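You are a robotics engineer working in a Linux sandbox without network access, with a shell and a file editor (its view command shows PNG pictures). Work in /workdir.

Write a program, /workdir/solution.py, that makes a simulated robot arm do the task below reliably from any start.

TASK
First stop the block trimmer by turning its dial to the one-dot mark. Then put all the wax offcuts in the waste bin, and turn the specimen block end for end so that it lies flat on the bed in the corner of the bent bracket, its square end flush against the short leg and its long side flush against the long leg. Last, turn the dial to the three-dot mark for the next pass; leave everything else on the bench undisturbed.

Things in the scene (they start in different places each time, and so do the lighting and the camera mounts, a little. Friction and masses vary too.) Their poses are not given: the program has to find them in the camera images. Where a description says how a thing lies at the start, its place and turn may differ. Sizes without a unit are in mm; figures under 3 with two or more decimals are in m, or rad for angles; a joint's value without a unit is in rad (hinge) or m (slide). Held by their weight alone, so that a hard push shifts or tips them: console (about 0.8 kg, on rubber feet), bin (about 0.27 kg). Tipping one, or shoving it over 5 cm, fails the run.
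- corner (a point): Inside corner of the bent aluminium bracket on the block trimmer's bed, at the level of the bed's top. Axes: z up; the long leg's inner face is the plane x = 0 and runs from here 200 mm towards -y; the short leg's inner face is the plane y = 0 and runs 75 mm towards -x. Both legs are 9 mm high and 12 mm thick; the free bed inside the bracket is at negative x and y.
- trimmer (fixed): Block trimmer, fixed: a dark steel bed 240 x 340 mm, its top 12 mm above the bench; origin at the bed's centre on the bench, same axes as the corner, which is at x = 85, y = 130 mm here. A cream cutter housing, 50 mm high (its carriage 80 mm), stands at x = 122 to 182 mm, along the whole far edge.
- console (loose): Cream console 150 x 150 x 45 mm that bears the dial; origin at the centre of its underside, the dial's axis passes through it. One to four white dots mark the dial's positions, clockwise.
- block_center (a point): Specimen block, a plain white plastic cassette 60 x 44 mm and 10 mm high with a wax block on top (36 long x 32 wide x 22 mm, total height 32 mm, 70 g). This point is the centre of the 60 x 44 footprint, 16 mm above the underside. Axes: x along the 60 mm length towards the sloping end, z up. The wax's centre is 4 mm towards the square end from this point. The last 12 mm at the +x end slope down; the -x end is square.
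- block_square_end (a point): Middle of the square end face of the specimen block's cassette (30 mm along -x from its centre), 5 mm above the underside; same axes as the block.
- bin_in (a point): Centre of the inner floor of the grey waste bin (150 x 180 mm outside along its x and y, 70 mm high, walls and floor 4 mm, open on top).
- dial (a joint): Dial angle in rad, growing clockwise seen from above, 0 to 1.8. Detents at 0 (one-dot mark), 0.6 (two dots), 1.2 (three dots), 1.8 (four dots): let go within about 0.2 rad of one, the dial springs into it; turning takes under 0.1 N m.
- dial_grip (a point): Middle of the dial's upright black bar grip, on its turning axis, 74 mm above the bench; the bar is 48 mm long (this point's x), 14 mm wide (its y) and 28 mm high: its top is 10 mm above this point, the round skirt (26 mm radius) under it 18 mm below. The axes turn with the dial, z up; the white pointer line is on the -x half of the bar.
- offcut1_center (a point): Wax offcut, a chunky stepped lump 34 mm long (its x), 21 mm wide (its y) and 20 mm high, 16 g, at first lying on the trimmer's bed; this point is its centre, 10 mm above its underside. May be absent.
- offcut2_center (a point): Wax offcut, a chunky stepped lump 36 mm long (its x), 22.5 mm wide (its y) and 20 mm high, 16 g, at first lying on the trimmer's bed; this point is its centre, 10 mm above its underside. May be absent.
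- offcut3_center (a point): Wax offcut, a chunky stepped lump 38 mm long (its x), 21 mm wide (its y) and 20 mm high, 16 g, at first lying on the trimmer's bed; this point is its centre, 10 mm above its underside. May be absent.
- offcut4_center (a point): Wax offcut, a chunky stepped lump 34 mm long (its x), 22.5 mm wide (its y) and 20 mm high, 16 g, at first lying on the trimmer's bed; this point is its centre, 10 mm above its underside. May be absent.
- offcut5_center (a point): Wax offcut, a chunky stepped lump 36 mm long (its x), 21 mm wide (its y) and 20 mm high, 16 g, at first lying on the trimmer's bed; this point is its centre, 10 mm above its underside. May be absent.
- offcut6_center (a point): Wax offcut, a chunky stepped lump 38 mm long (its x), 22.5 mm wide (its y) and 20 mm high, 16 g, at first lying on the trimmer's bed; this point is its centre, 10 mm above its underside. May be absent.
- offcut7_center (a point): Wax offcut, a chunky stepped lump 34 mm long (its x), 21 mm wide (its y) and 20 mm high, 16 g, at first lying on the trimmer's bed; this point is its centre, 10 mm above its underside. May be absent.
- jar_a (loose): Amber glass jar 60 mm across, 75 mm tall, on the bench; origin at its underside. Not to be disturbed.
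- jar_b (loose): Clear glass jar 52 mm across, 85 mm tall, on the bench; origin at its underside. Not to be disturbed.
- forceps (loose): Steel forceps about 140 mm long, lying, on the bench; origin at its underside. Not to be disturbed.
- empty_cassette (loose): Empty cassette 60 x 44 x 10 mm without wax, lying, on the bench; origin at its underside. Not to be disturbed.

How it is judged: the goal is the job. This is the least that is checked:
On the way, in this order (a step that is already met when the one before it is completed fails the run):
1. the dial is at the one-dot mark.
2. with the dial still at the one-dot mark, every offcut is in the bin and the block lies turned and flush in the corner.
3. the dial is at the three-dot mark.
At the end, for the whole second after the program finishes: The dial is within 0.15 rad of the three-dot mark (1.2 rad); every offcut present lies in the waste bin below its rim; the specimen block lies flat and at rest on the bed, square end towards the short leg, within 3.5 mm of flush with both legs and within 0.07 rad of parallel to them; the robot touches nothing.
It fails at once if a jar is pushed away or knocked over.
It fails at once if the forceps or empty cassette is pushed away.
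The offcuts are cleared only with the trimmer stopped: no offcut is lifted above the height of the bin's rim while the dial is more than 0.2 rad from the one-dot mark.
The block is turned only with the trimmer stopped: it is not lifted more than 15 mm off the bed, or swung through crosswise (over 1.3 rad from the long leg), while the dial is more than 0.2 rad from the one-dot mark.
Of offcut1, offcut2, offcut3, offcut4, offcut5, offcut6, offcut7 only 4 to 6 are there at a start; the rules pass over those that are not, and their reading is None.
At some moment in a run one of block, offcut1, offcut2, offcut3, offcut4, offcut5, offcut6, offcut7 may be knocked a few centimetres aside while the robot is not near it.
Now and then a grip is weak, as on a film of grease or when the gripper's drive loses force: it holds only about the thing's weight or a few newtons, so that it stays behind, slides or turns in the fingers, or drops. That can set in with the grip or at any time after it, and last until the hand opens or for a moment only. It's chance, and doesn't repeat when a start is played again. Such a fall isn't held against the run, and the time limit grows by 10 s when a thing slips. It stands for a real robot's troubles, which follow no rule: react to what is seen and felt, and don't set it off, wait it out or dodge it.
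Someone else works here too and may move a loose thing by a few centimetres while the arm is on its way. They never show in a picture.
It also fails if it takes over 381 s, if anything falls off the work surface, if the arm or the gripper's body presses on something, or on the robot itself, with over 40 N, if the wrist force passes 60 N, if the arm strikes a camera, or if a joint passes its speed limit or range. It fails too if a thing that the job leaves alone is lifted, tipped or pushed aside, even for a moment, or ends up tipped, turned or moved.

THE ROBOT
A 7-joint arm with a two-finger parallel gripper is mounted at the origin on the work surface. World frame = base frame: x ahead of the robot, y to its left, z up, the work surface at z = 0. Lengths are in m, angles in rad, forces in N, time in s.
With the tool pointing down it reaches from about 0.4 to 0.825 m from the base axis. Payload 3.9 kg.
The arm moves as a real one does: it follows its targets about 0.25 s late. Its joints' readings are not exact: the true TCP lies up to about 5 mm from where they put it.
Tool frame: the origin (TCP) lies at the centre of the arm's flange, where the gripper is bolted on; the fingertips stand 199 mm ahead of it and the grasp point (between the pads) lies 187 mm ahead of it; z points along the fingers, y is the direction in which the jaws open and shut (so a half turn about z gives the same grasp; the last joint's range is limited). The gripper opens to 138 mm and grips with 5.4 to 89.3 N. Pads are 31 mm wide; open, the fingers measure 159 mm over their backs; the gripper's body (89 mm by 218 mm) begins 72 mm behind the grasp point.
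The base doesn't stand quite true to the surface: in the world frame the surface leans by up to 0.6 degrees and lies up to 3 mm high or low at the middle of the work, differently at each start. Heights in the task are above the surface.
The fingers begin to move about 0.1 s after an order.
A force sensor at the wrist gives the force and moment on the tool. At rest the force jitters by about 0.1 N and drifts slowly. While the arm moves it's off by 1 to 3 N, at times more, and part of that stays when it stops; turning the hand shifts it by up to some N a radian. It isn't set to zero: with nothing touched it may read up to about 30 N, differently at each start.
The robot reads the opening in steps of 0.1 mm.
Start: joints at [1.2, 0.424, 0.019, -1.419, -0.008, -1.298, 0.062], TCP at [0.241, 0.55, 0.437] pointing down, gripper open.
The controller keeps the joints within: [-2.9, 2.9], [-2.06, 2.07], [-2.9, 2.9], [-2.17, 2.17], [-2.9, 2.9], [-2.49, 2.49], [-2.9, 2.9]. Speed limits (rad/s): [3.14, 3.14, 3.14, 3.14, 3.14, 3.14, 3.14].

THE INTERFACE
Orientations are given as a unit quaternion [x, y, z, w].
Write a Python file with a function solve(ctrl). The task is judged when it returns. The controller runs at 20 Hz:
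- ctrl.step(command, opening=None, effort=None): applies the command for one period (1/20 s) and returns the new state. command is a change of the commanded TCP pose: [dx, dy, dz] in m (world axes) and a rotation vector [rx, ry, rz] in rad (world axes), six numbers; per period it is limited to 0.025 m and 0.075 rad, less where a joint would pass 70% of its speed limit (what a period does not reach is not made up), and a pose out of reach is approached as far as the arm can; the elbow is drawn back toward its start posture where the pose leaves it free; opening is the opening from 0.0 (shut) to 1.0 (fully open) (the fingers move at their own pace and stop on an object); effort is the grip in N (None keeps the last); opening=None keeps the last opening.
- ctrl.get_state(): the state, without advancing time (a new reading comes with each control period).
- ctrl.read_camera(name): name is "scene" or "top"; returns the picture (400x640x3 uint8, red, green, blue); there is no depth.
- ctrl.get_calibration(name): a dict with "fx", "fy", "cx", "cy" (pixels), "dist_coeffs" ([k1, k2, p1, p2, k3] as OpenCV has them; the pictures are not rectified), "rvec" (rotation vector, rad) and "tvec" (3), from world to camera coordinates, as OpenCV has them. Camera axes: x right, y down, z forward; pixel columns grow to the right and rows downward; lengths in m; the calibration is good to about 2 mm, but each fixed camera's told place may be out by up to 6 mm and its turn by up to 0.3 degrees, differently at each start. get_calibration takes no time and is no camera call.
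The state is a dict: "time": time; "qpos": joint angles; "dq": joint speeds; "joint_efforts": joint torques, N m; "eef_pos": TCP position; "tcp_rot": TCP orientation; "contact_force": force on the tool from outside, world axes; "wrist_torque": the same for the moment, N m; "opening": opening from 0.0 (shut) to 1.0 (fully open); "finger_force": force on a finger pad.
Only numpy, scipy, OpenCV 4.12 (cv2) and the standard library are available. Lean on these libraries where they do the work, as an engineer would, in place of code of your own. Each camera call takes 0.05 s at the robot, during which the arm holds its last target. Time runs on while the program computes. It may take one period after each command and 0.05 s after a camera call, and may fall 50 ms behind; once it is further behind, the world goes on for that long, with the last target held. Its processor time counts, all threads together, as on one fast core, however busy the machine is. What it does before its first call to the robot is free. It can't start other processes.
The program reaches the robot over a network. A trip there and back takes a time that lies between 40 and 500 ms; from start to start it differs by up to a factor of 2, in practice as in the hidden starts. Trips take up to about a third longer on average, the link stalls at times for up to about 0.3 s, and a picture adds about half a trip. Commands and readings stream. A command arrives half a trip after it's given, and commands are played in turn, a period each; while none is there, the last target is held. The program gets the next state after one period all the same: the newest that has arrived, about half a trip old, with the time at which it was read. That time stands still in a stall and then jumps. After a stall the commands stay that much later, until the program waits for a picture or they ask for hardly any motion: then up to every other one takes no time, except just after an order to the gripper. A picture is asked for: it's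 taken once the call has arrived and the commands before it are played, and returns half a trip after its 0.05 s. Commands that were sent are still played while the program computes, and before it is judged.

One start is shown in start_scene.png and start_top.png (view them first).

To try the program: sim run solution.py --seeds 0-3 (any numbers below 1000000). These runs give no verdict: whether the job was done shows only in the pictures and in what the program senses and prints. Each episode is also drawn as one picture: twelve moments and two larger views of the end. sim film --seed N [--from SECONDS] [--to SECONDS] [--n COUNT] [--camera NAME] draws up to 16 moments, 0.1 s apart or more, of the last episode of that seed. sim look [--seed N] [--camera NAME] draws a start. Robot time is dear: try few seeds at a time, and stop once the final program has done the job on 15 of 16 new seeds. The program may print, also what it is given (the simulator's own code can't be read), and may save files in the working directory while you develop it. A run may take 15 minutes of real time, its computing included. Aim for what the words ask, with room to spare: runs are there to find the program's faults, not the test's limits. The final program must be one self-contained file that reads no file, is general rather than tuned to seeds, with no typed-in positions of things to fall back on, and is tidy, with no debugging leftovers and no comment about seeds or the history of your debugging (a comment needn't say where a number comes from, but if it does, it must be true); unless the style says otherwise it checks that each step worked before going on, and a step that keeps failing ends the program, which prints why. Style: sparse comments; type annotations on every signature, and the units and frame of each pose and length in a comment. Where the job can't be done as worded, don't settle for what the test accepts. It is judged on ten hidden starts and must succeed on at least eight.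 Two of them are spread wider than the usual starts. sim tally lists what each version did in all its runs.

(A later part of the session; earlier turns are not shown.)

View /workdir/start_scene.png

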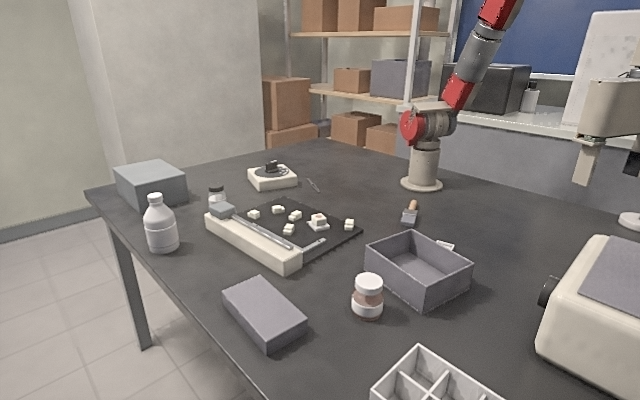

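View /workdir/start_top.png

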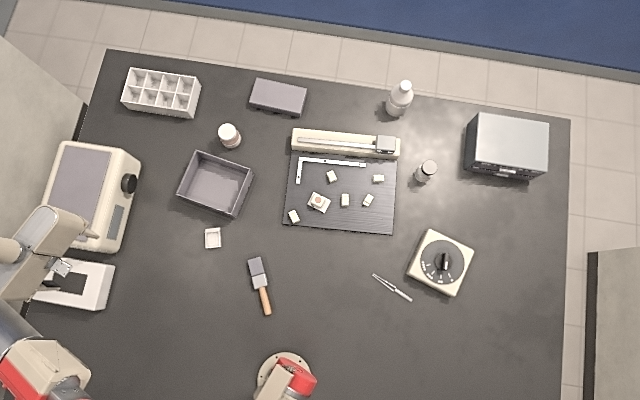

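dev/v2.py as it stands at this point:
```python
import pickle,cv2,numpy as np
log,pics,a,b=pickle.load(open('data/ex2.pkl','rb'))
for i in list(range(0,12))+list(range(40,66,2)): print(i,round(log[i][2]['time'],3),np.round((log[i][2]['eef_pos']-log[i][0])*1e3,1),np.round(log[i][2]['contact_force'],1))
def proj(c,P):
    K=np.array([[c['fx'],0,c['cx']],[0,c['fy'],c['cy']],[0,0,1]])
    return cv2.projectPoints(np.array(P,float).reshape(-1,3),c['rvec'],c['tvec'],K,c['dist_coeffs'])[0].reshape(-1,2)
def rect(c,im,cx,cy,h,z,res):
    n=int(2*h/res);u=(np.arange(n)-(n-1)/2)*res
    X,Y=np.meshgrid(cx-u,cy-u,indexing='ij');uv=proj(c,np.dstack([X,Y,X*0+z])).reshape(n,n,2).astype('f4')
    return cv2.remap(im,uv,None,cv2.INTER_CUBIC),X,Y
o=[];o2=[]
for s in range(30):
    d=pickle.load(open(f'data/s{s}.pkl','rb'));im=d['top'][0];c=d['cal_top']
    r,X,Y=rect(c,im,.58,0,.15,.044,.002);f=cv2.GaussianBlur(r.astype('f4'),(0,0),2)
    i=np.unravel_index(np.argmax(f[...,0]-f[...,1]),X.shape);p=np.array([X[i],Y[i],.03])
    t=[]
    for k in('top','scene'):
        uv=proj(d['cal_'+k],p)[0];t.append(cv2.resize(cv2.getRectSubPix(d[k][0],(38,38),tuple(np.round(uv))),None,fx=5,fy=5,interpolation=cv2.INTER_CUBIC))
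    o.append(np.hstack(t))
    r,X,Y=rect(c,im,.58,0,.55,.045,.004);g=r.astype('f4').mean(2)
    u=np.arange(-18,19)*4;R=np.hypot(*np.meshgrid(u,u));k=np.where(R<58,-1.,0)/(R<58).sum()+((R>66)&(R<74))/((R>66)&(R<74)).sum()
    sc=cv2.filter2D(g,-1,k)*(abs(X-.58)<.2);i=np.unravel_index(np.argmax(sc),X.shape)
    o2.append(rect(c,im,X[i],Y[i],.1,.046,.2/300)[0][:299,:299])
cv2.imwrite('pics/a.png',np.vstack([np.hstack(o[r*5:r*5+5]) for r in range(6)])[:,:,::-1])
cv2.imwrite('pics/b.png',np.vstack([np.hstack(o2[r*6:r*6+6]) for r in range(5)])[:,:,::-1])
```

```bash
cd /workdir; cat > dev/part1.py <<'E'
"""Stop the block trimmer, bin the offcuts, seat the block in the bracket, restart the trimmer.

Lengths are in m, angles in rad, forces in N, times in s. "World" is the robot's base frame.
A pose is [x, y, z, yaw] of the centre of a thing's underside in the world frame.
"""
from __future__ import annotations

from dataclasses import dataclass
from typing import Any, Callable, Optional, Sequence

import cv2
import numpy as np
from scipy.optimize import least_squares
from scipy.spatial.transform import Rotation

Array = np.ndarray
Solid = list[Array]  # convex body: faces with corners (m) anticlockwise seen from outside
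Rect = tuple[float, float, float, float]  # x0, x1, y0, y1 in m, in a thing's own frame

# Trimmer frame, m.
BED: Rect = (-0.120, 0.120, -0.170, 0.170)
HOUSING: Rect = (0.122, 0.182, -0.170, 0.170)
LONG_LEG: Rect = (0.085, 0.097, -0.070, 0.142)
SHORT_LEG: Rect = (0.010, 0.085, 0.130, 0.142)
CORNER = np.array([0.085, 0.130])
BED_TOP, LEG_TOP, HOUSING_TOP = 0.012, 0.021, 0.050

# Each thing's own frame, m.
CONSOLE: Rect = (-0.075, 0.075, -0.075, 0.075)
CONSOLE_TOP, FACE_RADIUS, DOT_RADIUS, BAR_TOP, BAR_WIDTH = 0.045, 0.065, 0.058, 0.084, 0.014
BIN: Rect = (-0.075, 0.075, -0.090, 0.090)
BIN_TOP = 0.070
CASSETTE: Rect = (-0.030, 0.030, -0.022, 0.022)
WAX: Rect = (-0.022, 0.014, -0.016, 0.016)
WAX_CENTRE, CASSETTE_TOP, WAX_TOP = -0.004, 0.010, 0.032
OFFCUT: Rect = (-0.018, 0.018, -0.011, 0.011)
OFFCUT_TOP = 0.020

# Dial angles, rad clockwise. At ONE_DOT the bar is turned BAR_AT_ZERO from the console's x axis.
DETENTS = np.array([0.0, 0.6, 1.2, 1.8])
ONE_DOT, THREE_DOTS, BAR_AT_ZERO = 0.0, 1.2, 0.9

# Tool frame, m.
TIP, MAX_OPENING, PAD_WIDTH, FINGER_THICKNESS = 0.199, 0.138, 0.031, 0.0105

WORKSPACE: Rect = (0.24, 0.96, -0.66, 0.66)  # world, m: the part of the bench that is searched


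class Failure(Exception):
    """A step that cannot be completed."""


# ---------------------------------------------------------------- geometry

def wrap(angle: float, period: float = 2 * np.pi) -> float:
    return (angle + period / 2) % period - period / 2


def heading(yaw: float) -> Array:
    return np.array([np.cos(yaw), np.sin(yaw), 0.0])


def turn_z(yaw: float) -> Array:
    c, s = np.cos(yaw), np.sin(yaw)
    return np.array([[c, -s, 0.0], [s, c, 0.0], [0.0, 0.0, 1.0]])


def to_world(pose: Array, points: Any) -> Array:
    """Points (m) from the frame of `pose` to the world."""
    return np.asarray(points, float) @ turn_z(pose[3]).T + pose[:3]


def to_local(pose: Array, points: Any) -> Array:
    """Points (m) from the world to the frame of `pose`."""
    return (np.asarray(points, float) - pose[:3]) @ turn_z(pose[3])


def outline(rect: Rect, z: float = 0.0, grow: float = 0.0) -> Array:
    """Corners (m) of `rect`, grown by `grow` (m), at height `z` (m) in the same frame."""
    x0, x1, y0, y1 = np.add(rect, [-grow, grow, -grow, grow])
    return np.array([[x0, y0, z], [x1, y0, z], [x1, y1, z], [x0, y1, z]])


def outside_by(rect: Rect, x: Any, y: Any) -> Array:
    """Signed distance (m) of points from `rect`, in its frame; negative inside."""
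    dx, dy = np.maximum(rect[0] - x, x - rect[1]), np.maximum(rect[2] - y, y - rect[3])
    return np.hypot(np.maximum(dx, 0), np.maximum(dy, 0)) + np.minimum(np.maximum(dx, dy), 0)


def loft(low: Array, high: Array) -> Solid:
    return [high, low[::-1]] + [np.array([low[i - 1], low[i], high[i], high[i - 1]]) for i in range(4)]


def box(rect: Rect, z0: float, z1: float) -> Solid:
    return loft(outline(rect, z0), outline(rect, z1))


def disc(x: float, z: float, radius: float, corners: int) -> Solid:
    a = np.arange(corners) * 2 * np.pi / corners
    radius *= np.sqrt(2 * np.pi / corners / np.sin(2 * np.pi / corners))  # keeps the area
    return [np.c_[x + radius * np.cos(a), radius * np.sin(a), np.full(corners, z)]]


def placed(model: Sequence[Solid], pose: Array) -> list[Solid]:
    return [[to_world(pose, face) for face in solid] for solid in model]


# Solids are listed so that later ones hide earlier ones.
TRIMMER_MODEL = [box(BED, 0, BED_TOP), box(LONG_LEG, BED_TOP, LEG_TOP), box(SHORT_LEG, BED_TOP, LEG_TOP),
                 box(HOUSING, 0, HOUSING_TOP), box((0.143, 0.161, -0.15, 0.15), HOUSING_TOP, 0.058),
                 box((0.125, 0.179, -0.150, -0.094), HOUSING_TOP, 0.080)]
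CONSOLE_MODEL = [box(CONSOLE, 0, CONSOLE_TOP), disc(0, CONSOLE_TOP + 0.001, FACE_RADIUS, 20)]
BLOCK_MODEL = [loft(outline((0.018, 0.030, -0.022, 0.022)), outline((0.018, 0.030, -0.022, 0.022), CASSETTE_TOP)
                    - np.outer([0, 1, 1, 0], [0, 0, 0.007])),
               box((-0.030, 0.018, -0.022, 0.022), 0, CASSETTE_TOP), box(WAX, CASSETTE_TOP, WAX_TOP),
               disc(WAX_CENTRE, WAX_TOP, 0.010, 8)]
OFFCUT_MODEL = [box(OFFCUT, 0, 0.018)]
BIN_MODEL = [box(BIN, 0, BIN_TOP)]


# ---------------------------------------------------------------- cameras and model fitting

class Camera:
    """A fixed camera whose told mount is corrected by sightings of the fingertips."""

    def __init__(self, told: dict[str, Any]) -> None:
        self.focal = np.array([told["fx"], told["fy"]])
        self.centre = np.array([told["cx"], told["cy"]])
        self.matrix = np.array([[told["fx"], 0, told["cx"]], [0, told["fy"], told["cy"]], [0, 0, 1.0]])
        self.distortion = np.asarray(told["dist_coeffs"], float)
        self.told_rotation = Rotation.from_rotvec(np.ravel(told["rvec"]))
        self.told_place = -self.told_rotation.inv().apply(np.ravel(told["tvec"]))  # world, m
        self.sightings: list[tuple[Array, Array]] = []  # world point (m) and its pixel
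        self.mount(np.zeros(6))

    def mount(self, error: Array) -> None:
        """`error`: shift (m, world) and rotation vector (rad, camera axes) from the told mount."""
        self.place = self.told_place + error[:3]
        self.rotation = (Rotation.from_rotvec(error[3:]) * self.told_rotation).as_matrix()

    def project(self, points: Array) -> Array:
        """Pixels of world points (m); unlike cv2.projectPoints, this spends no time on a Jacobian."""
        p = (points - self.place) @ self.rotation.T
        x, y = p[..., 0] / p[..., 2], p[..., 1] / p[..., 2]
        k1, k2, p1, p2, k3 = self.distortion
        r2 = x * x + y * y
        radial = 1 + r2 * (k1 + r2 * (k2 + r2 * k3))
        return np.stack([x * radial + 2 * p1 * x * y + p2 * (r2 + 2 * x * x),
                         y * radial + 2 * p2 * x * y + p1 * (r2 + 2 * y * y)], -1) * self.focal + self.centre

    def add_sighting(self, point: Array, pixel: Array) -> None:
        """Refit the mount, given that the world point (m) is seen at `pixel`."""
        self.sightings.append((point, pixel))
        points, pixels = (np.array(v) for v in zip(*self.sightings))
        spread = np.array([0.005] * 3 + [0.003] * 3)

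        def misfit(u: Array) -> Array:
            self.mount(u * spread)
            return np.r_[(self.project(points) - pixels).ravel() / 0.35, u]

        self.mount(least_squares(misfit, np.zeros(6)).x * spread)


@dataclass
class View:
    camera: Camera
    image: Array  # float32 red, green, blue

    def sample(self, points: Array) -> Array:
        """Colours at a 2-D grid of world points (m)."""
        return cv2.remap(self.image, self.camera.project(points).astype(np.float32), None,
                         cv2.INTER_LINEAR, borderMode=cv2.BORDER_REPLICATE)

    def silhouette(self, solids: Sequence[Solid], grow: int) -> Array:
        """Mask of world solids, grown by `grow` pixels."""
        mask = np.zeros(self.image.shape[:2], np.uint8)
        for solid in solids:
            corners = np.round(16 * self.camera.project(np.vstack(solid))).astype(np.int32)
            cv2.fillConvexPoly(mask, cv2.convexHull(corners), 1, shift=4)
        return cv2.dilate(mask, cv2.getStructuringElement(cv2.MORPH_ELLIPSE, (2 * grow + 1,) * 2)) > 0


def grid(rect: Rect, z: float, pitch: float) -> Array:
    """Points (m) over `rect` at height `z`, `pitch` apart; rows go along x, columns along y."""
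    x, y = np.meshgrid(np.arange(rect[0], rect[1] + pitch / 2, pitch),
                       np.arange(rect[2], rect[3] + pitch / 2, pitch), indexing="ij")
    return np.dstack([x, y, np.full_like(x, z)])


def coverage(camera: Camera, solids: Sequence[Solid], pixels: Array) -> tuple[Array, Array]:
    """Share of each pixel (rows: u, v, 1) taken by each visible face, and the share left over."""
    layers, rest = [], np.ones(pixels.shape[1], np.float32)
    for solid in reversed(solids):
        shares = []
        for face in solid:
            corners = camera.project(face)
            edges = np.concatenate([corners[1:], corners[:1]]) - corners
            normals = edges[:, ::-1] * [1, -1]
            if np.sum(normals * (corners - corners[0])) >= 0:
                continue
            normals /= 1.4 * np.linalg.norm(normals, axis=1, keepdims=True) + 1e-9  # blur, pixels
            lines = np.c_[-normals, 0.5 + np.sum(normals * corners, 1)].astype(np.float32)
            shares.append(np.maximum(1 - np.clip(lines @ pixels, 0, 1).sum(0), 0))
        if shares:
            total = np.sum(shares, 0)
            layers += [share * rest / np.maximum(total, 1) for share in shares]
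            rest = rest * np.maximum(1 - total, 0)
    return np.array(layers), rest


class Patch:
    """The pixels round a model, explained as flat-coloured faces before a background."""

    def __init__(self, view: View, solids: Sequence[Solid], grow: int = 3,
                 hidden: Optional[Array] = None, background: Optional[Array] = None) -> None:
        mask = view.silhouette(solids, grow)
        if hidden is not None:
            mask &= ~hidden
        v, u = np.nonzero(mask)
        if len(u) < 20:
            raise Failure("a thing is out of the camera's sight")
        self.camera = view.camera
        self.pixels = np.array([u, v, np.ones_like(u)], np.float32)
        self.colours = view.image[v, u]
        self.ground = np.array([np.ones(len(u)), (u - u.mean()) / 20, (v - v.mean()) / 20])
        if background is not None:
            self.ground = np.vstack([self.ground, background[v, u].mean(1) / 100])
        self.weights = np.ones(len(u))

    def error(self, solids: Sequence[Solid]) -> Array:
        layers, rest = coverage(self.camera, solids, self.pixels)
        basis = np.vstack([layers, rest * self.ground])
        weighted = basis * self.weights ** 2
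        colours = np.linalg.solve(weighted @ basis.T + 1e-3 * np.eye(len(basis)), weighted @ self.colours)
        return basis.T @ colours - self.colours

    def cost(self, solids: Sequence[Solid]) -> float:
        return float(np.mean(np.log1p(np.mean(self.error(solids) ** 2, 1) / 25 ** 2)))


def fit(patches: Sequence[Patch], model: Callable[[Array], list[Solid]], start: Array,
        scale: Sequence[float], rounds: int = 3) -> Array:
    """Robust fit of a model's parameters; `scale` is a small step of each, 0 to keep it fixed."""
    steps = np.diag(scale)[np.nonzero(scale)]

    def misfit(u: Array) -> Array:
        solids = model(start + (u - 1) @ steps)
        return np.concatenate([(p.error(solids) * p.weights[:, None]).ravel() for p in patches])

    u = np.ones(len(steps))
    for _ in range(rounds):
        u = least_squares(misfit, u, diff_step=0.05, xtol=5e-3, ftol=1e-3, max_nfev=8).x
        solids = model(start + (u - 1) @ steps)
        for p in patches:
            p.weights = (1 + np.mean(p.error(solids) ** 2, 1) / 30 ** 2) ** -0.5
    return start + (u - 1) @ steps


def fit_pose(views: Sequence[View], model: Sequence[Solid], pose: Array, grow: int = 3,
             rounds: int = 3) -> Array:
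    """Refined world pose; its height is fitted too when there are two views."""
    patches = [Patch(view, placed(model, pose), grow) for view in views]
    scale = [0.003, 0.003, 0.003 if len(views) > 1 else 0.0, 0.05]
    return fit(patches, lambda p: placed(model, p), pose, scale, rounds)


def best_match(picture: Array, points: Array, pattern: Callable[[Array, Array], Array], radius: float,
               yaws: Array) -> tuple[Array, float]:
    """World [x, y, yaw] where `pattern` (x, y in m, own frame, within `radius`) best matches, and the score."""
    pitch = points[1, 0, 0] - points[0, 0, 0]
    half = int(radius / pitch)
    offsets = grid((-half * pitch, half * pitch) * 2, 0.0, pitch)
    best = (np.zeros(3), -np.inf)
    for yaw in yaws:
        local = offsets @ turn_z(yaw)
        score = cv2.filter2D(picture, -1, pattern(local[..., 0], local[..., 1]).astype(np.float32))
        at = np.unravel_index(np.argmax(score), score.shape)
        if score[at] > best[1]:
            best = (np.r_[points[at][:2], yaw], float(score[at]))
    return best


def contrast(bright: Array, dark: Array) -> Array:
    return bright / bright.sum() - dark / dark.sum()


# ---------------------------------------------------------------- finding things

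def find_trimmer(top: View) -> Array:
    """World pose of the trimmer, taking the bench to be at z = 0."""
    def pattern(x: Array, y: Array) -> Array:
        legs = np.minimum(outside_by(LONG_LEG, x, y), outside_by(SHORT_LEG, x, y))
        housing = outside_by(HOUSING, x - 0.008, y)  # stands higher, so is seen farther off
        bed = outside_by(BED, x, y) < 0
        return (contrast(legs < 0, (legs > 0.004) & (legs < 0.016))
                + contrast(housing < 0, bed | (housing > 0.006) & (housing < 0.02)))

    points = grid(WORKSPACE, LEG_TOP, 0.004)
    (x, y, yaw), score = best_match(top.sample(points).mean(2), points, pattern, 0.27,
                                    np.arange(-0.9, 0.91, 0.04))
    if score < 60:
        raise Failure("the trimmer is not seen")
    return fit_pose([top], TRIMMER_MODEL, np.array([x, y, 0.0, yaw]), rounds=2)


def find_console(top: View, z: float) -> Array:
    """World pose of the console, standing at height `z` (m, world); its dots are on its -x side."""
    def pattern(x: Array, y: Array) -> Array:
        r, edge = np.hypot(x, y), outside_by(CONSOLE, x, y)
        cream = (r > FACE_RADIUS + 0.002) & (edge < 0)
        return (2 * contrast(cream, (r < FACE_RADIUS - 0.002) & (r > 0.03))
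                + contrast(cream, (edge > 0.004) & (edge < 0.02)))

    points = grid(WORKSPACE, z + CONSOLE_TOP, 0.004)
    (x, y, yaw), score = best_match(top.sample(points).mean(2), points, pattern, 0.125,
                                    np.arange(0, np.pi / 2, np.pi / 24))
    if score < 100:
        raise Failure("the console is not seen")
    pose = fit_pose([top], CONSOLE_MODEL, np.array([x, y, z, yaw]))
    yaws = pose[3] + np.arange(4) * np.pi / 2
    marks = [np.mean(rays(top, pose, y + np.pi + BAR_AT_ZERO - DETENTS, (0.038, 0.061), CONSOLE_TOP + 0.001))
             for y in yaws]
    pose[3] = wrap(yaws[np.argmax(marks)])
    return pose


def rays(top: View, pose: Array, yaws: Array, span: tuple[float, float], z: float) -> Array:
    """How much brighter than its flanks each radial line is; `span` and `z` in m from `pose`."""
    along = np.array([heading(yaw) for yaw in yaws])[:, None]
    across = np.array([heading(yaw + np.pi / 2) for yaw in yaws])[:, None]
    line = pose[:3] + [0, 0, z] + along * np.linspace(*span, 12)[:, None]
    left, middle, right = (top.sample(line + across * side).mean((1, 2)) for side in (-0.006, 0, 0.006))
    return middle - (left + right) / 2


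def read_dial(top: View, console: Array) -> float:
    """Dial angle (rad), snapped to a detent if it is near one."""
    angles = np.arange(-0.3, 2.1, 0.03)
    line = rays(top, console, console[3] + np.pi + BAR_AT_ZERO - angles, (0.006, 0.022), BAR_TOP)
    if line.max() < 20:
        raise Failure("the dial's pointer is not seen")
    weights = np.maximum(line - 0.7 * line.max(), 0)
    angle = float(weights @ angles / weights.sum())
    detent = float(DETENTS[np.argmin(abs(DETENTS - angle))])
    return detent if abs(angle - detent) < 0.17 else angle


def find_bin(top: View, trimmer: Array, console: Array) -> Array:
    """World pose of the bin, from the four straight edges of its rim."""
    pitch, z = 0.003, trimmer[2] + BIN_TOP

    def search(centre: Array, reach: float, yaws: Array) -> tuple[float, Array]:
        best = (-np.inf, centre)
        local = grid((-reach, reach) * 2, 0.0, pitch)
        for yaw in yaws:
            points = to_world(np.r_[centre[:2], z, yaw], local)
            shade = np.log(top.sample(points).mean(2) + 20)
            sides = []
            for axis, half, length in ((0, 0.073, 0.165), (1, 0.088, 0.135)):
                plane = shade if axis == 0 else shade.T.copy()
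                edge = abs(cv2.blur(plane - np.roll(plane, 1, 0), (7, 1)))
                edge = np.maximum(edge, np.roll(edge, -1, 0))
                edge = cv2.blur(edge / (edge + 0.12), (round(length / pitch), 1))
                sides += [np.roll(edge if axis == 0 else edge.T, s * round(half / pitch), axis) for s in (-1, 1)]
            score = np.mean(sides, 0) + np.min(sides, 0)
            on_trimmer, on_console = to_local(trimmer, points), to_local(console, points)
            radius = np.hypot(points[..., 0], points[..., 1])
            score *= ((outside_by((BED[0], HOUSING[1], *BED[2:]), on_trimmer[..., 0], on_trimmer[..., 1]) > 0.06)
                      & (outside_by(CONSOLE, on_console[..., 0], on_console[..., 1]) > 0.06)
                      & (outside_by((-reach + 0.09, reach - 0.09) * 2, local[..., 0], local[..., 1]) < 0)
                      & (radius > 0.38) & (radius < 0.85) & (points[..., 0] > 0.25))
            at = np.unravel_index(np.argmax(score), score.shape)
            if score[at] > best[0]:
                best = (float(score[at]), np.r_[points[at][:2], trimmer[2], yaw])
        return best

    other_side = -np.sign(to_local(trimmer, console[:3])[1])
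    _, pose = search(to_world(trimmer, [0, other_side * 0.38, 0]), 0.36, np.arange(-np.pi / 2, np.pi / 2, 0.05))
    score, pose = search(pose, 0.11, pose[3] + np.arange(-0.04, 0.05, 0.02))
    print('bin score',score)
    if score < 0.5:
        raise Failure("the bin is not seen")
    return pose


def support(trimmer: Array, point: Array) -> float:
    """World height (m) of the bed or bench under a world point (m)."""
    x, y, _ = to_local(trimmer, point[:3])
    return trimmer[2] + (BED_TOP if outside_by(BED, x, y) < 0 else 0.0)


def find_block(top: View, trimmer: Array) -> Array:
    """World pose of the block, found by the pink specimen in its wax."""
    points = to_world(trimmer, grid((-0.17, 0.12, -0.22, 0.22), BED_TOP + WAX_TOP, 0.002))
    colours = top.sample(points)
    pink = np.minimum(colours[..., 0] - 2 * colours[..., 1] + colours[..., 2], colours[..., 0] - colours[..., 1])
    grey = colours.mean(2)
    score = cv2.GaussianBlur(pink, (0, 0), 2.5) - cv2.GaussianBlur(pink, (0, 0), 8)
    ring = np.hypot(*grid((-0.014, 0.014) * 2, 0, 0.002).T[:2])
    score *= cv2.erode(grey, (ring < 0.0125).astype(np.uint8)) > 0.55 * np.percentile(grey, 99)
    at = np.unravel_index(np.argmax(score), score.shape)
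    if score[at] < 5:
        raise Failure("the block is not seen")
    spot = np.r_[points[at][:2], support(trimmer, points[at])]

    def about_spot(yaw: float) -> Array:
        return np.r_[spot - WAX_CENTRE * heading(yaw), yaw]

    hidden = top.silhouette(placed(TRIMMER_MODEL[1:4], trimmer), 1)
    hidden &= ~top.silhouette(placed([disc(0, WAX_TOP, 0.016, 8)], about_spot(0.0)), 0)
    around = placed([box((-0.036, 0.036) * 2, 0, CASSETTE_TOP)], np.r_[spot, 0])
    patch = Patch(top, around, 1, hidden)
    yaws = np.arange(0, 2 * np.pi, np.pi / 18)
    yaw = yaws[np.argmin([patch.cost(placed(BLOCK_MODEL, about_spot(y))) for y in yaws])]
    fits = []
    for start in (about_spot(yaw), about_spot(yaw + np.pi)):
        patch = Patch(top, placed(BLOCK_MODEL, about_spot(yaw)) + placed(BLOCK_MODEL, about_spot(yaw + np.pi)), 3, hidden)
        pose = fit([patch], lambda p: placed(BLOCK_MODEL, p), start, [0.003, 0.003, 0, 0.05])
        fits.append((patch.cost(placed(BLOCK_MODEL, pose)), pose))
    print('block',score[at],[round(f[0],3) for f in fits])
    return min(fits, key=lambda f: f[0])[1]


def find_offcuts(top: View, first: View, trimmer: Array, block: Array,
                 others: Sequence[Solid]) -> list[Array]:
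    """World poses of the offcuts outside `others`: on the bed, or on the bench but not in the `first` view."""
    pitch = 0.002
    points = grid(WORKSPACE, trimmer[2] + BED_TOP + OFFCUT_TOP / 2, pitch)
    housing = to_world(trimmer, grid((0.126, 0.134, -0.08, 0.15), HOUSING_TOP, pitch))

    def brightness(view: View) -> Array:
        grey = view.image.mean(2)
        ground = cv2.morphologyEx(cv2.GaussianBlur(grey, (0, 0), 1.5), cv2.MORPH_OPEN, np.ones((31, 31), np.uint8))
        white = np.median(view.sample(housing).mean(2))
        return View(top.camera, (grey - ground) / np.maximum(white - ground, 50)).sample(points)

    hidden = top.silhouette(placed(TRIMMER_MODEL[1:], trimmer) + placed(BLOCK_MODEL, block) + list(others), 1)
    unknown = View(top.camera, hidden.astype(np.float32)).sample(points) > 0.3
    bright = ((brightness(top) > 0.45) & ~unknown).astype(np.uint8)
    bright = cv2.morphologyEx(bright, cv2.MORPH_OPEN, np.ones((3, 3), np.uint8))
    old = brightness(first) > 0.45
    colours = top.sample(points)
    wax_tint = tint(top.sample(housing).reshape(-1, 3))

    def pattern(x: Array, y: Array) -> Array:
        edge = outside_by(OFFCUT, x, y)
        return ((edge < 0) - 0.15 * ((edge > 0.002) & (edge < 0.006))) / np.sum(edge < 0)

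    found = []
    count, labels, stats, centres = cv2.connectedComponentsWithStats(bright)
    for label in range(1, count):
        column, row, width, height, area = stats[label]
        if area * pitch ** 2 < 2e-4:
            continue
        window = np.s_[max(row - 12, 0):row + height + 12, max(column - 12, 0):column + width + 12]
        blob = labels[window] == label
        x, y, _ = to_local(trimmer, points[window][blob].mean(0))
        if outside_by(BED, x, y) > 0.01:
            fresh = ~old[window] & blob
            if fresh.sum() * pitch ** 2 < 3e-4 or area * pitch ** 2 > 45e-4 or tint(colours[window][fresh]) < wax_tint - 0.06:
                continue
            blob = fresh
            if blob.sum() * pitch ** 2 > 14e-4:
                continue
        evidence = np.where(blob, 1.0, np.where(unknown[window], 0.0, -1.0)).astype(np.float32)
        while True:
            (x, y, yaw), score = best_match(evidence, points[window], pattern, 0.028, np.arange(0, np.pi, np.pi / 12))
            if score < 0.3:
                break
            pose = np.array([x, y, support(trimmer, np.array([x, y, 0])), yaw])
            local = to_local(pose, points[window])
            evidence[(outside_by(OFFCUT, local[..., 0], local[..., 1]) < 0.002) & blob] = -0.3
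            found.append(pose)

    refined = []
    for pose in found:
        neighbours = [solid for other in found if other is not pose for solid in placed(OFFCUT_MODEL, other)]
        patch = Patch(top, placed(OFFCUT_MODEL, pose), 3, hidden | top.silhouette(neighbours, 1))
        better = fit([patch], lambda p: placed(OFFCUT_MODEL, p), pose, [0.003, 0.003, 0, 0.1], 2)
        refined.append(better if np.linalg.norm(better[:2] - pose[:2]) < 0.008 else pose)
    return refined


def tint(colours: Array) -> float:
    """How yellow a set of colours is."""
    red, green, blue = colours.mean(0)
    return float(1 - 2 * blue / (red + green))
E
cat > dev/tp.py <<'E'
import sys,pickle,time;sys.path.insert(0,'dev');sys.path.insert(0,'.')
import importlib;S=importlib.import_module(sys.argv[1]);globals().update(vars(S))
cv2.setNumThreads(1)
def draw(im,cam,solids,col,k,o):
    for s in solids:
        cv2.polylines(im,[np.round(((cam.project(s[0])-o+.5)*k-.5)*16).astype(np.int32)],True,col,1,cv2.LINE_AA,4)
ims=[]
for s in range(int(sys.argv[2]),int(sys.argv[3])):
    d=pickle.load(open(f'data/s{s}.pkl','rb'));cam=Camera(d['cal_top']);top=View(cam,d['top'][0].astype('f4'))
    T=[time.process_time()]
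    def t(x):T.append(time.process_time());return x
    tr=t(find_trimmer(top));co=t(find_console(top,0));di=read_dial(top,co);bi=t(find_bin(top,tr,co));bl=t(find_block(top,tr))
    of=t(find_offcuts(top,top,tr,bl,placed(BIN_MODEL,bi)+placed(CONSOLE_MODEL,co)))
    print(s,tr.round(3),co.round(3),round(di,2),bi.round(2),len(of),np.diff(T).round(2))
    k=2.4;o=np.array([125,100]);im=cv2.resize(d['top'][0][100:290,125:515,::-1],None,fx=k,fy=k,interpolation=cv2.INTER_CUBIC)
    draw(im,cam,placed(TRIMMER_MODEL,tr)+placed(CONSOLE_MODEL,co)+placed(BIN_MODEL,bi),(0,255,0),k,o)
    draw(im,cam,placed(BLOCK_MODEL,bl),(255,0,0),k,o)
    for p in of:draw(im,cam,placed(OFFCUT_MODEL,p),(0,0,255),k,o)
    draw(im,cam,[[np.array([co[:3]+[0,0,.084],co[:3]+[0,0,.084]-.04*heading(co[3]+.9-di)])]],(0,0,255),k,o)
    ims.append(im)
for j in range(0,len(ims),8):
    q=(ims[j:j+8]+[ims[0]*0]*8)[:8];cv2.imwrite(f'pics/p{j//8}.png',np.vstack([np.hstack(q[r*2:r*2+2]) for r in range(4)]))
E
OMP_NUM_THREADS=1 OPENBLAS_NUM_THREADS=1 python3 dev/tp.py part1 0 30
```

View /workdir/pics/p0.png

```text
bin score 1.3233294486999512
block 14.360917 [0.333, 0.55]
0 [ 0.497 -0.003  0.    -0.15 ] [ 0.412 -0.348  0.    -0.101] 1.2 [ 0.42  0.41  0.   -0.26] 6 [0.59 0.15 1.06 0.25 0.44]
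bin score 1.4748029708862305
block 16.447172 [0.389, 0.565]
1 [ 0.505 -0.008  0.     0.136] [ 0.432 -0.363  0.    -0.553] 1.2 [0.44 0.32 0.   0.01] 6 [0.53 0.15 1.05 0.3  0.4 ]
bin score 1.5568175315856934
block 14.101281 [0.437, 0.519]
2 [ 0.538 -0.129  0.    -0.125] [ 0.427 -0.426  0.    -0.176] 1.8 [ 0.45  0.32  0.   -0.19] 6 [0.57 0.12 0.95 0.32 0.36]
bin score 1.5588040351867676
block 13.504303 [0.473, 0.686]
3 [0.537 0.023 0.    0.023] [ 0.532 -0.335  0.    -0.392] 0.6 [0.49 0.39 0.   0.01] 5 [0.55 0.14 1.06 0.22 0.34]
bin score 1.3010640144348145
block 14.83441 [0.365, 0.535]
4 [ 0.533 -0.005  0.    -0.13 ] [ 0.433 -0.412  0.    -0.218] 1.2 [0.56 0.32 0.   0.02] 4 [0.41 0.1  1.04 0.3  0.36]
bin score 1.5031297206878662
block 13.673655 [0.397, 0.62]
5 [ 0.533 -0.083  0.    -0.072] [0.46  0.357 0.    0.179] 1.2 [ 0.56 -0.4   0.   -0.14] 6 [0.49 0.08 0.98 0.22 0.42]
bin score 1.3704016208648682
block 13.219521 [0.394, 0.6]
6 [ 0.577  0.09   0.    -0.035] [0.568 0.413 0.    0.176] 1.8 [ 0.58 -0.35  0.    0.16] 6 [0.51 0.12 0.99 0.25 0.33]
bin score 1.5500543117523193
block 12.896859 [0.441, 0.618]
7 [ 0.538  0.035  0.    -0.081] [ 0.574 -0.367  0.     0.171] 0.6 [ 0.53  0.33  0.   -0.08] 18 [0.51 0.13 1.01 0.23 0.78]
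bin score 1.5293819904327393
block 15.367082 [0.384, 0.596]
8 [0.514 0.12  0.    0.084] [ 0.53   0.425  0.    -0.186] 0.92 [ 0.37 -0.33  0.   -0.12] 5 [0.5  0.13 0.98 0.23 0.29]
bin score 1.418487310409546
block 13.876021 [0.35, 0.539]
9 [0.479 0.045 0.    0.082] [0.465 0.368 0.    0.344] 1.2 [ 0.44 -0.4   0.   -0.2 ] 4 [0.49 0.13 1.07 0.26 0.33]
bin score 1.3417166471481323
block 12.925704 [0.398, 0.597]
10 [ 0.531 -0.115  0.    -0.109] [ 0.51  -0.427  0.    -0.36 ] 0.6 [ 0.58  0.2   0.   -0.11] 4 [0.51 0.13 0.99 0.23 0.27]
bin score 1.5096051692962646
block 14.005453 [0.404, 0.6]
11 [ 0.486 -0.062  0.    -0.138] [ 0.49   0.378  0.    -0.293] 0.6 [ 0.54 -0.42  0.    0.01] 6 [0.45 0.13 1.15 0.26 0.37]
bin score 1.5557793378829956
block 14.282237 [0.432, 0.588]
12 [ 0.49  -0.077  0.    -0.098] [ 0.58  -0.416  0.     0.022] 1.2 [0.61 0.24 0.   0.03] 4 [0.51 0.12 0.95 0.32 0.29]
bin score 1.4700908660888672
block 11.626943 [0.327, 0.45]
13 [ 0.562  0.033  0.    -0.073] [ 0.549 -0.36   0.    -0.143] 1.8 [0.6  0.4  0.   0.14] 4 [0.48 0.12 0.97 0.24 0.26]
bin score 1.5365787744522095
block 13.721322 [0.379, 0.533]
14 [ 0.589 -0.003  0.     0.113] [ 0.597  0.324  0.    -0.309] 0.6 [ 0.57 -0.36  0.   -0.22] 11 [0.53 0.13 1.01 0.21 0.54]
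bin score 1.5397895574569702
block 12.808034 [0.362, 0.551]
15 [ 0.497  0.035  0.    -0.136] [0.444 0.36  0.    0.233] 1.8 [ 0.45 -0.39  0.    0.2 ] 6 [0.59 0.12 1.01 0.25 0.41]
bin score 1.3179904222488403
block 12.36058 [0.463, 0.69]
16 [ 0.562 -0.116  0.    -0.046] [ 0.37  -0.431  0.    -0.039] 1.2 [0.47 0.32 0.   0.08] 4 [0.52 0.16 1.11 0.29 0.34]
bin score 1.491598129272461
block 15.706723 [0.364, 0.602]
17 [ 0.538 -0.071  0.    -0.042] [0.473 0.362 0.    0.431] 0.6 [ 0.53 -0.42  0.    0.06] 4 [0.55 0.12 1.05 0.3  0.33]
bin score 1.4810874462127686
block 12.8172035 [0.363, 0.595]
18 [ 0.494  0.131  0.    -0.13 ] [ 0.584  0.421  0.    -0.11 ] 0.6 [ 0.45 -0.27  0.    0.13] 5 [0.64 0.16 1.04 0.32 0.38]
bin score 1.5736916065216064
block 13.7451 [0.212, 0.371]
19 [ 0.491  0.044  0.    -0.13 ] [ 0.401  0.385  0.    -0.143] 1.2 [ 0.42 -0.25  0.   -0.  ] 6 [0.53 0.13 1.13 0.27 0.38]
bin score 1.4180409908294678
block 14.682128 [0.446, 0.657]
20 [ 0.602 -0.041  0.     0.009] [0.58  0.396 0.    0.508] 1.2 [ 0.48 -0.33  0.   -0.12] 6 [0.55 0.14 1.06 0.3  0.29]
bin score 1.3881255388259888
block 10.342073 [0.315, 0.397]
21 [ 0.616 -0.104  0.    -0.124] [ 0.542  0.349  0.    -0.07 ] 0.6 [ 0.51 -0.42  0.    0.06] 8 [0.56 0.15 1.11 0.24 0.48]
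bin score 1.5366239547729492
block 13.895843 [0.361, 0.561]
22 [0.522 0.08  0.    0.046] [0.519 0.385 0.    0.168] 1.2 [ 0.42 -0.42  0.   -0.24] 11 [0.64 0.17 1.18 0.28 0.7 ]
bin score 1.517577886581421
block 12.475569 [0.391, 0.582]
23 [ 0.455 -0.049  0.    -0.118] [ 0.417 -0.384  0.    -0.256] 1.2 [ 0.6   0.33  0.   -0.07] 8 [0.66 0.12 1.11 0.31 0.44]
bin score 1.5617825984954834
block 13.846416 [0.403, 0.624]
24 [ 0.551 -0.02   0.     0.001] [ 0.504 -0.357  0.    -0.197] 1.8 [ 0.41  0.4   0.   -0.04] 6 [0.57 0.16 1.09 0.25 0.36]
bin score 1.5107574462890625
block 14.760067 [0.279, 0.463]
25 [ 0.579 -0.083  0.    -0.03 ] [ 0.509 -0.431  0.     0.117] 0.6 [0.57 0.26 0.   0.2 ] 12 [0.49 0.16 0.98 0.26 0.69]
bin score 1.3704315423965454
block 13.049257 [0.367, 0.516]
26 [ 0.596 -0.041  0.     0.063] [ 0.436  0.268  0.    -0.45 ] 1.2 [ 0.46 -0.39  0.   -0.05] 6 [0.45 0.13 1.09 0.33 0.41]
bin score 1.3405580520629883
block 11.811208 [0.487, 0.626]
27 [ 0.594 -0.068  0.    -0.049] [ 0.451 -0.379  0.    -0.531] 0.6 [ 0.58  0.23  0.   -0.12] 13 [0.52 0.13 0.93 0.24 0.66]
bin score 1.5442253351211548
block 14.556217 [0.466, 0.662]
28 [ 0.531  0.123  0.    -0.137] [ 0.431 -0.324  0.     0.3  ] 0.6 [0.56 0.42 0.   0.18] 4 [0.52 0.14 1.03 0.24 0.31]
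bin score 1.6042518615722656
block 13.84675 [0.35, 0.499]
29 [ 0.539 -0.004  0.    -0.064] [ 0.411 -0.442  0.     0.111] 1.2 [0.6  0.39 0.   0.1 ] 4 [0.53 0.15 1.02 0.3  0.32]
```

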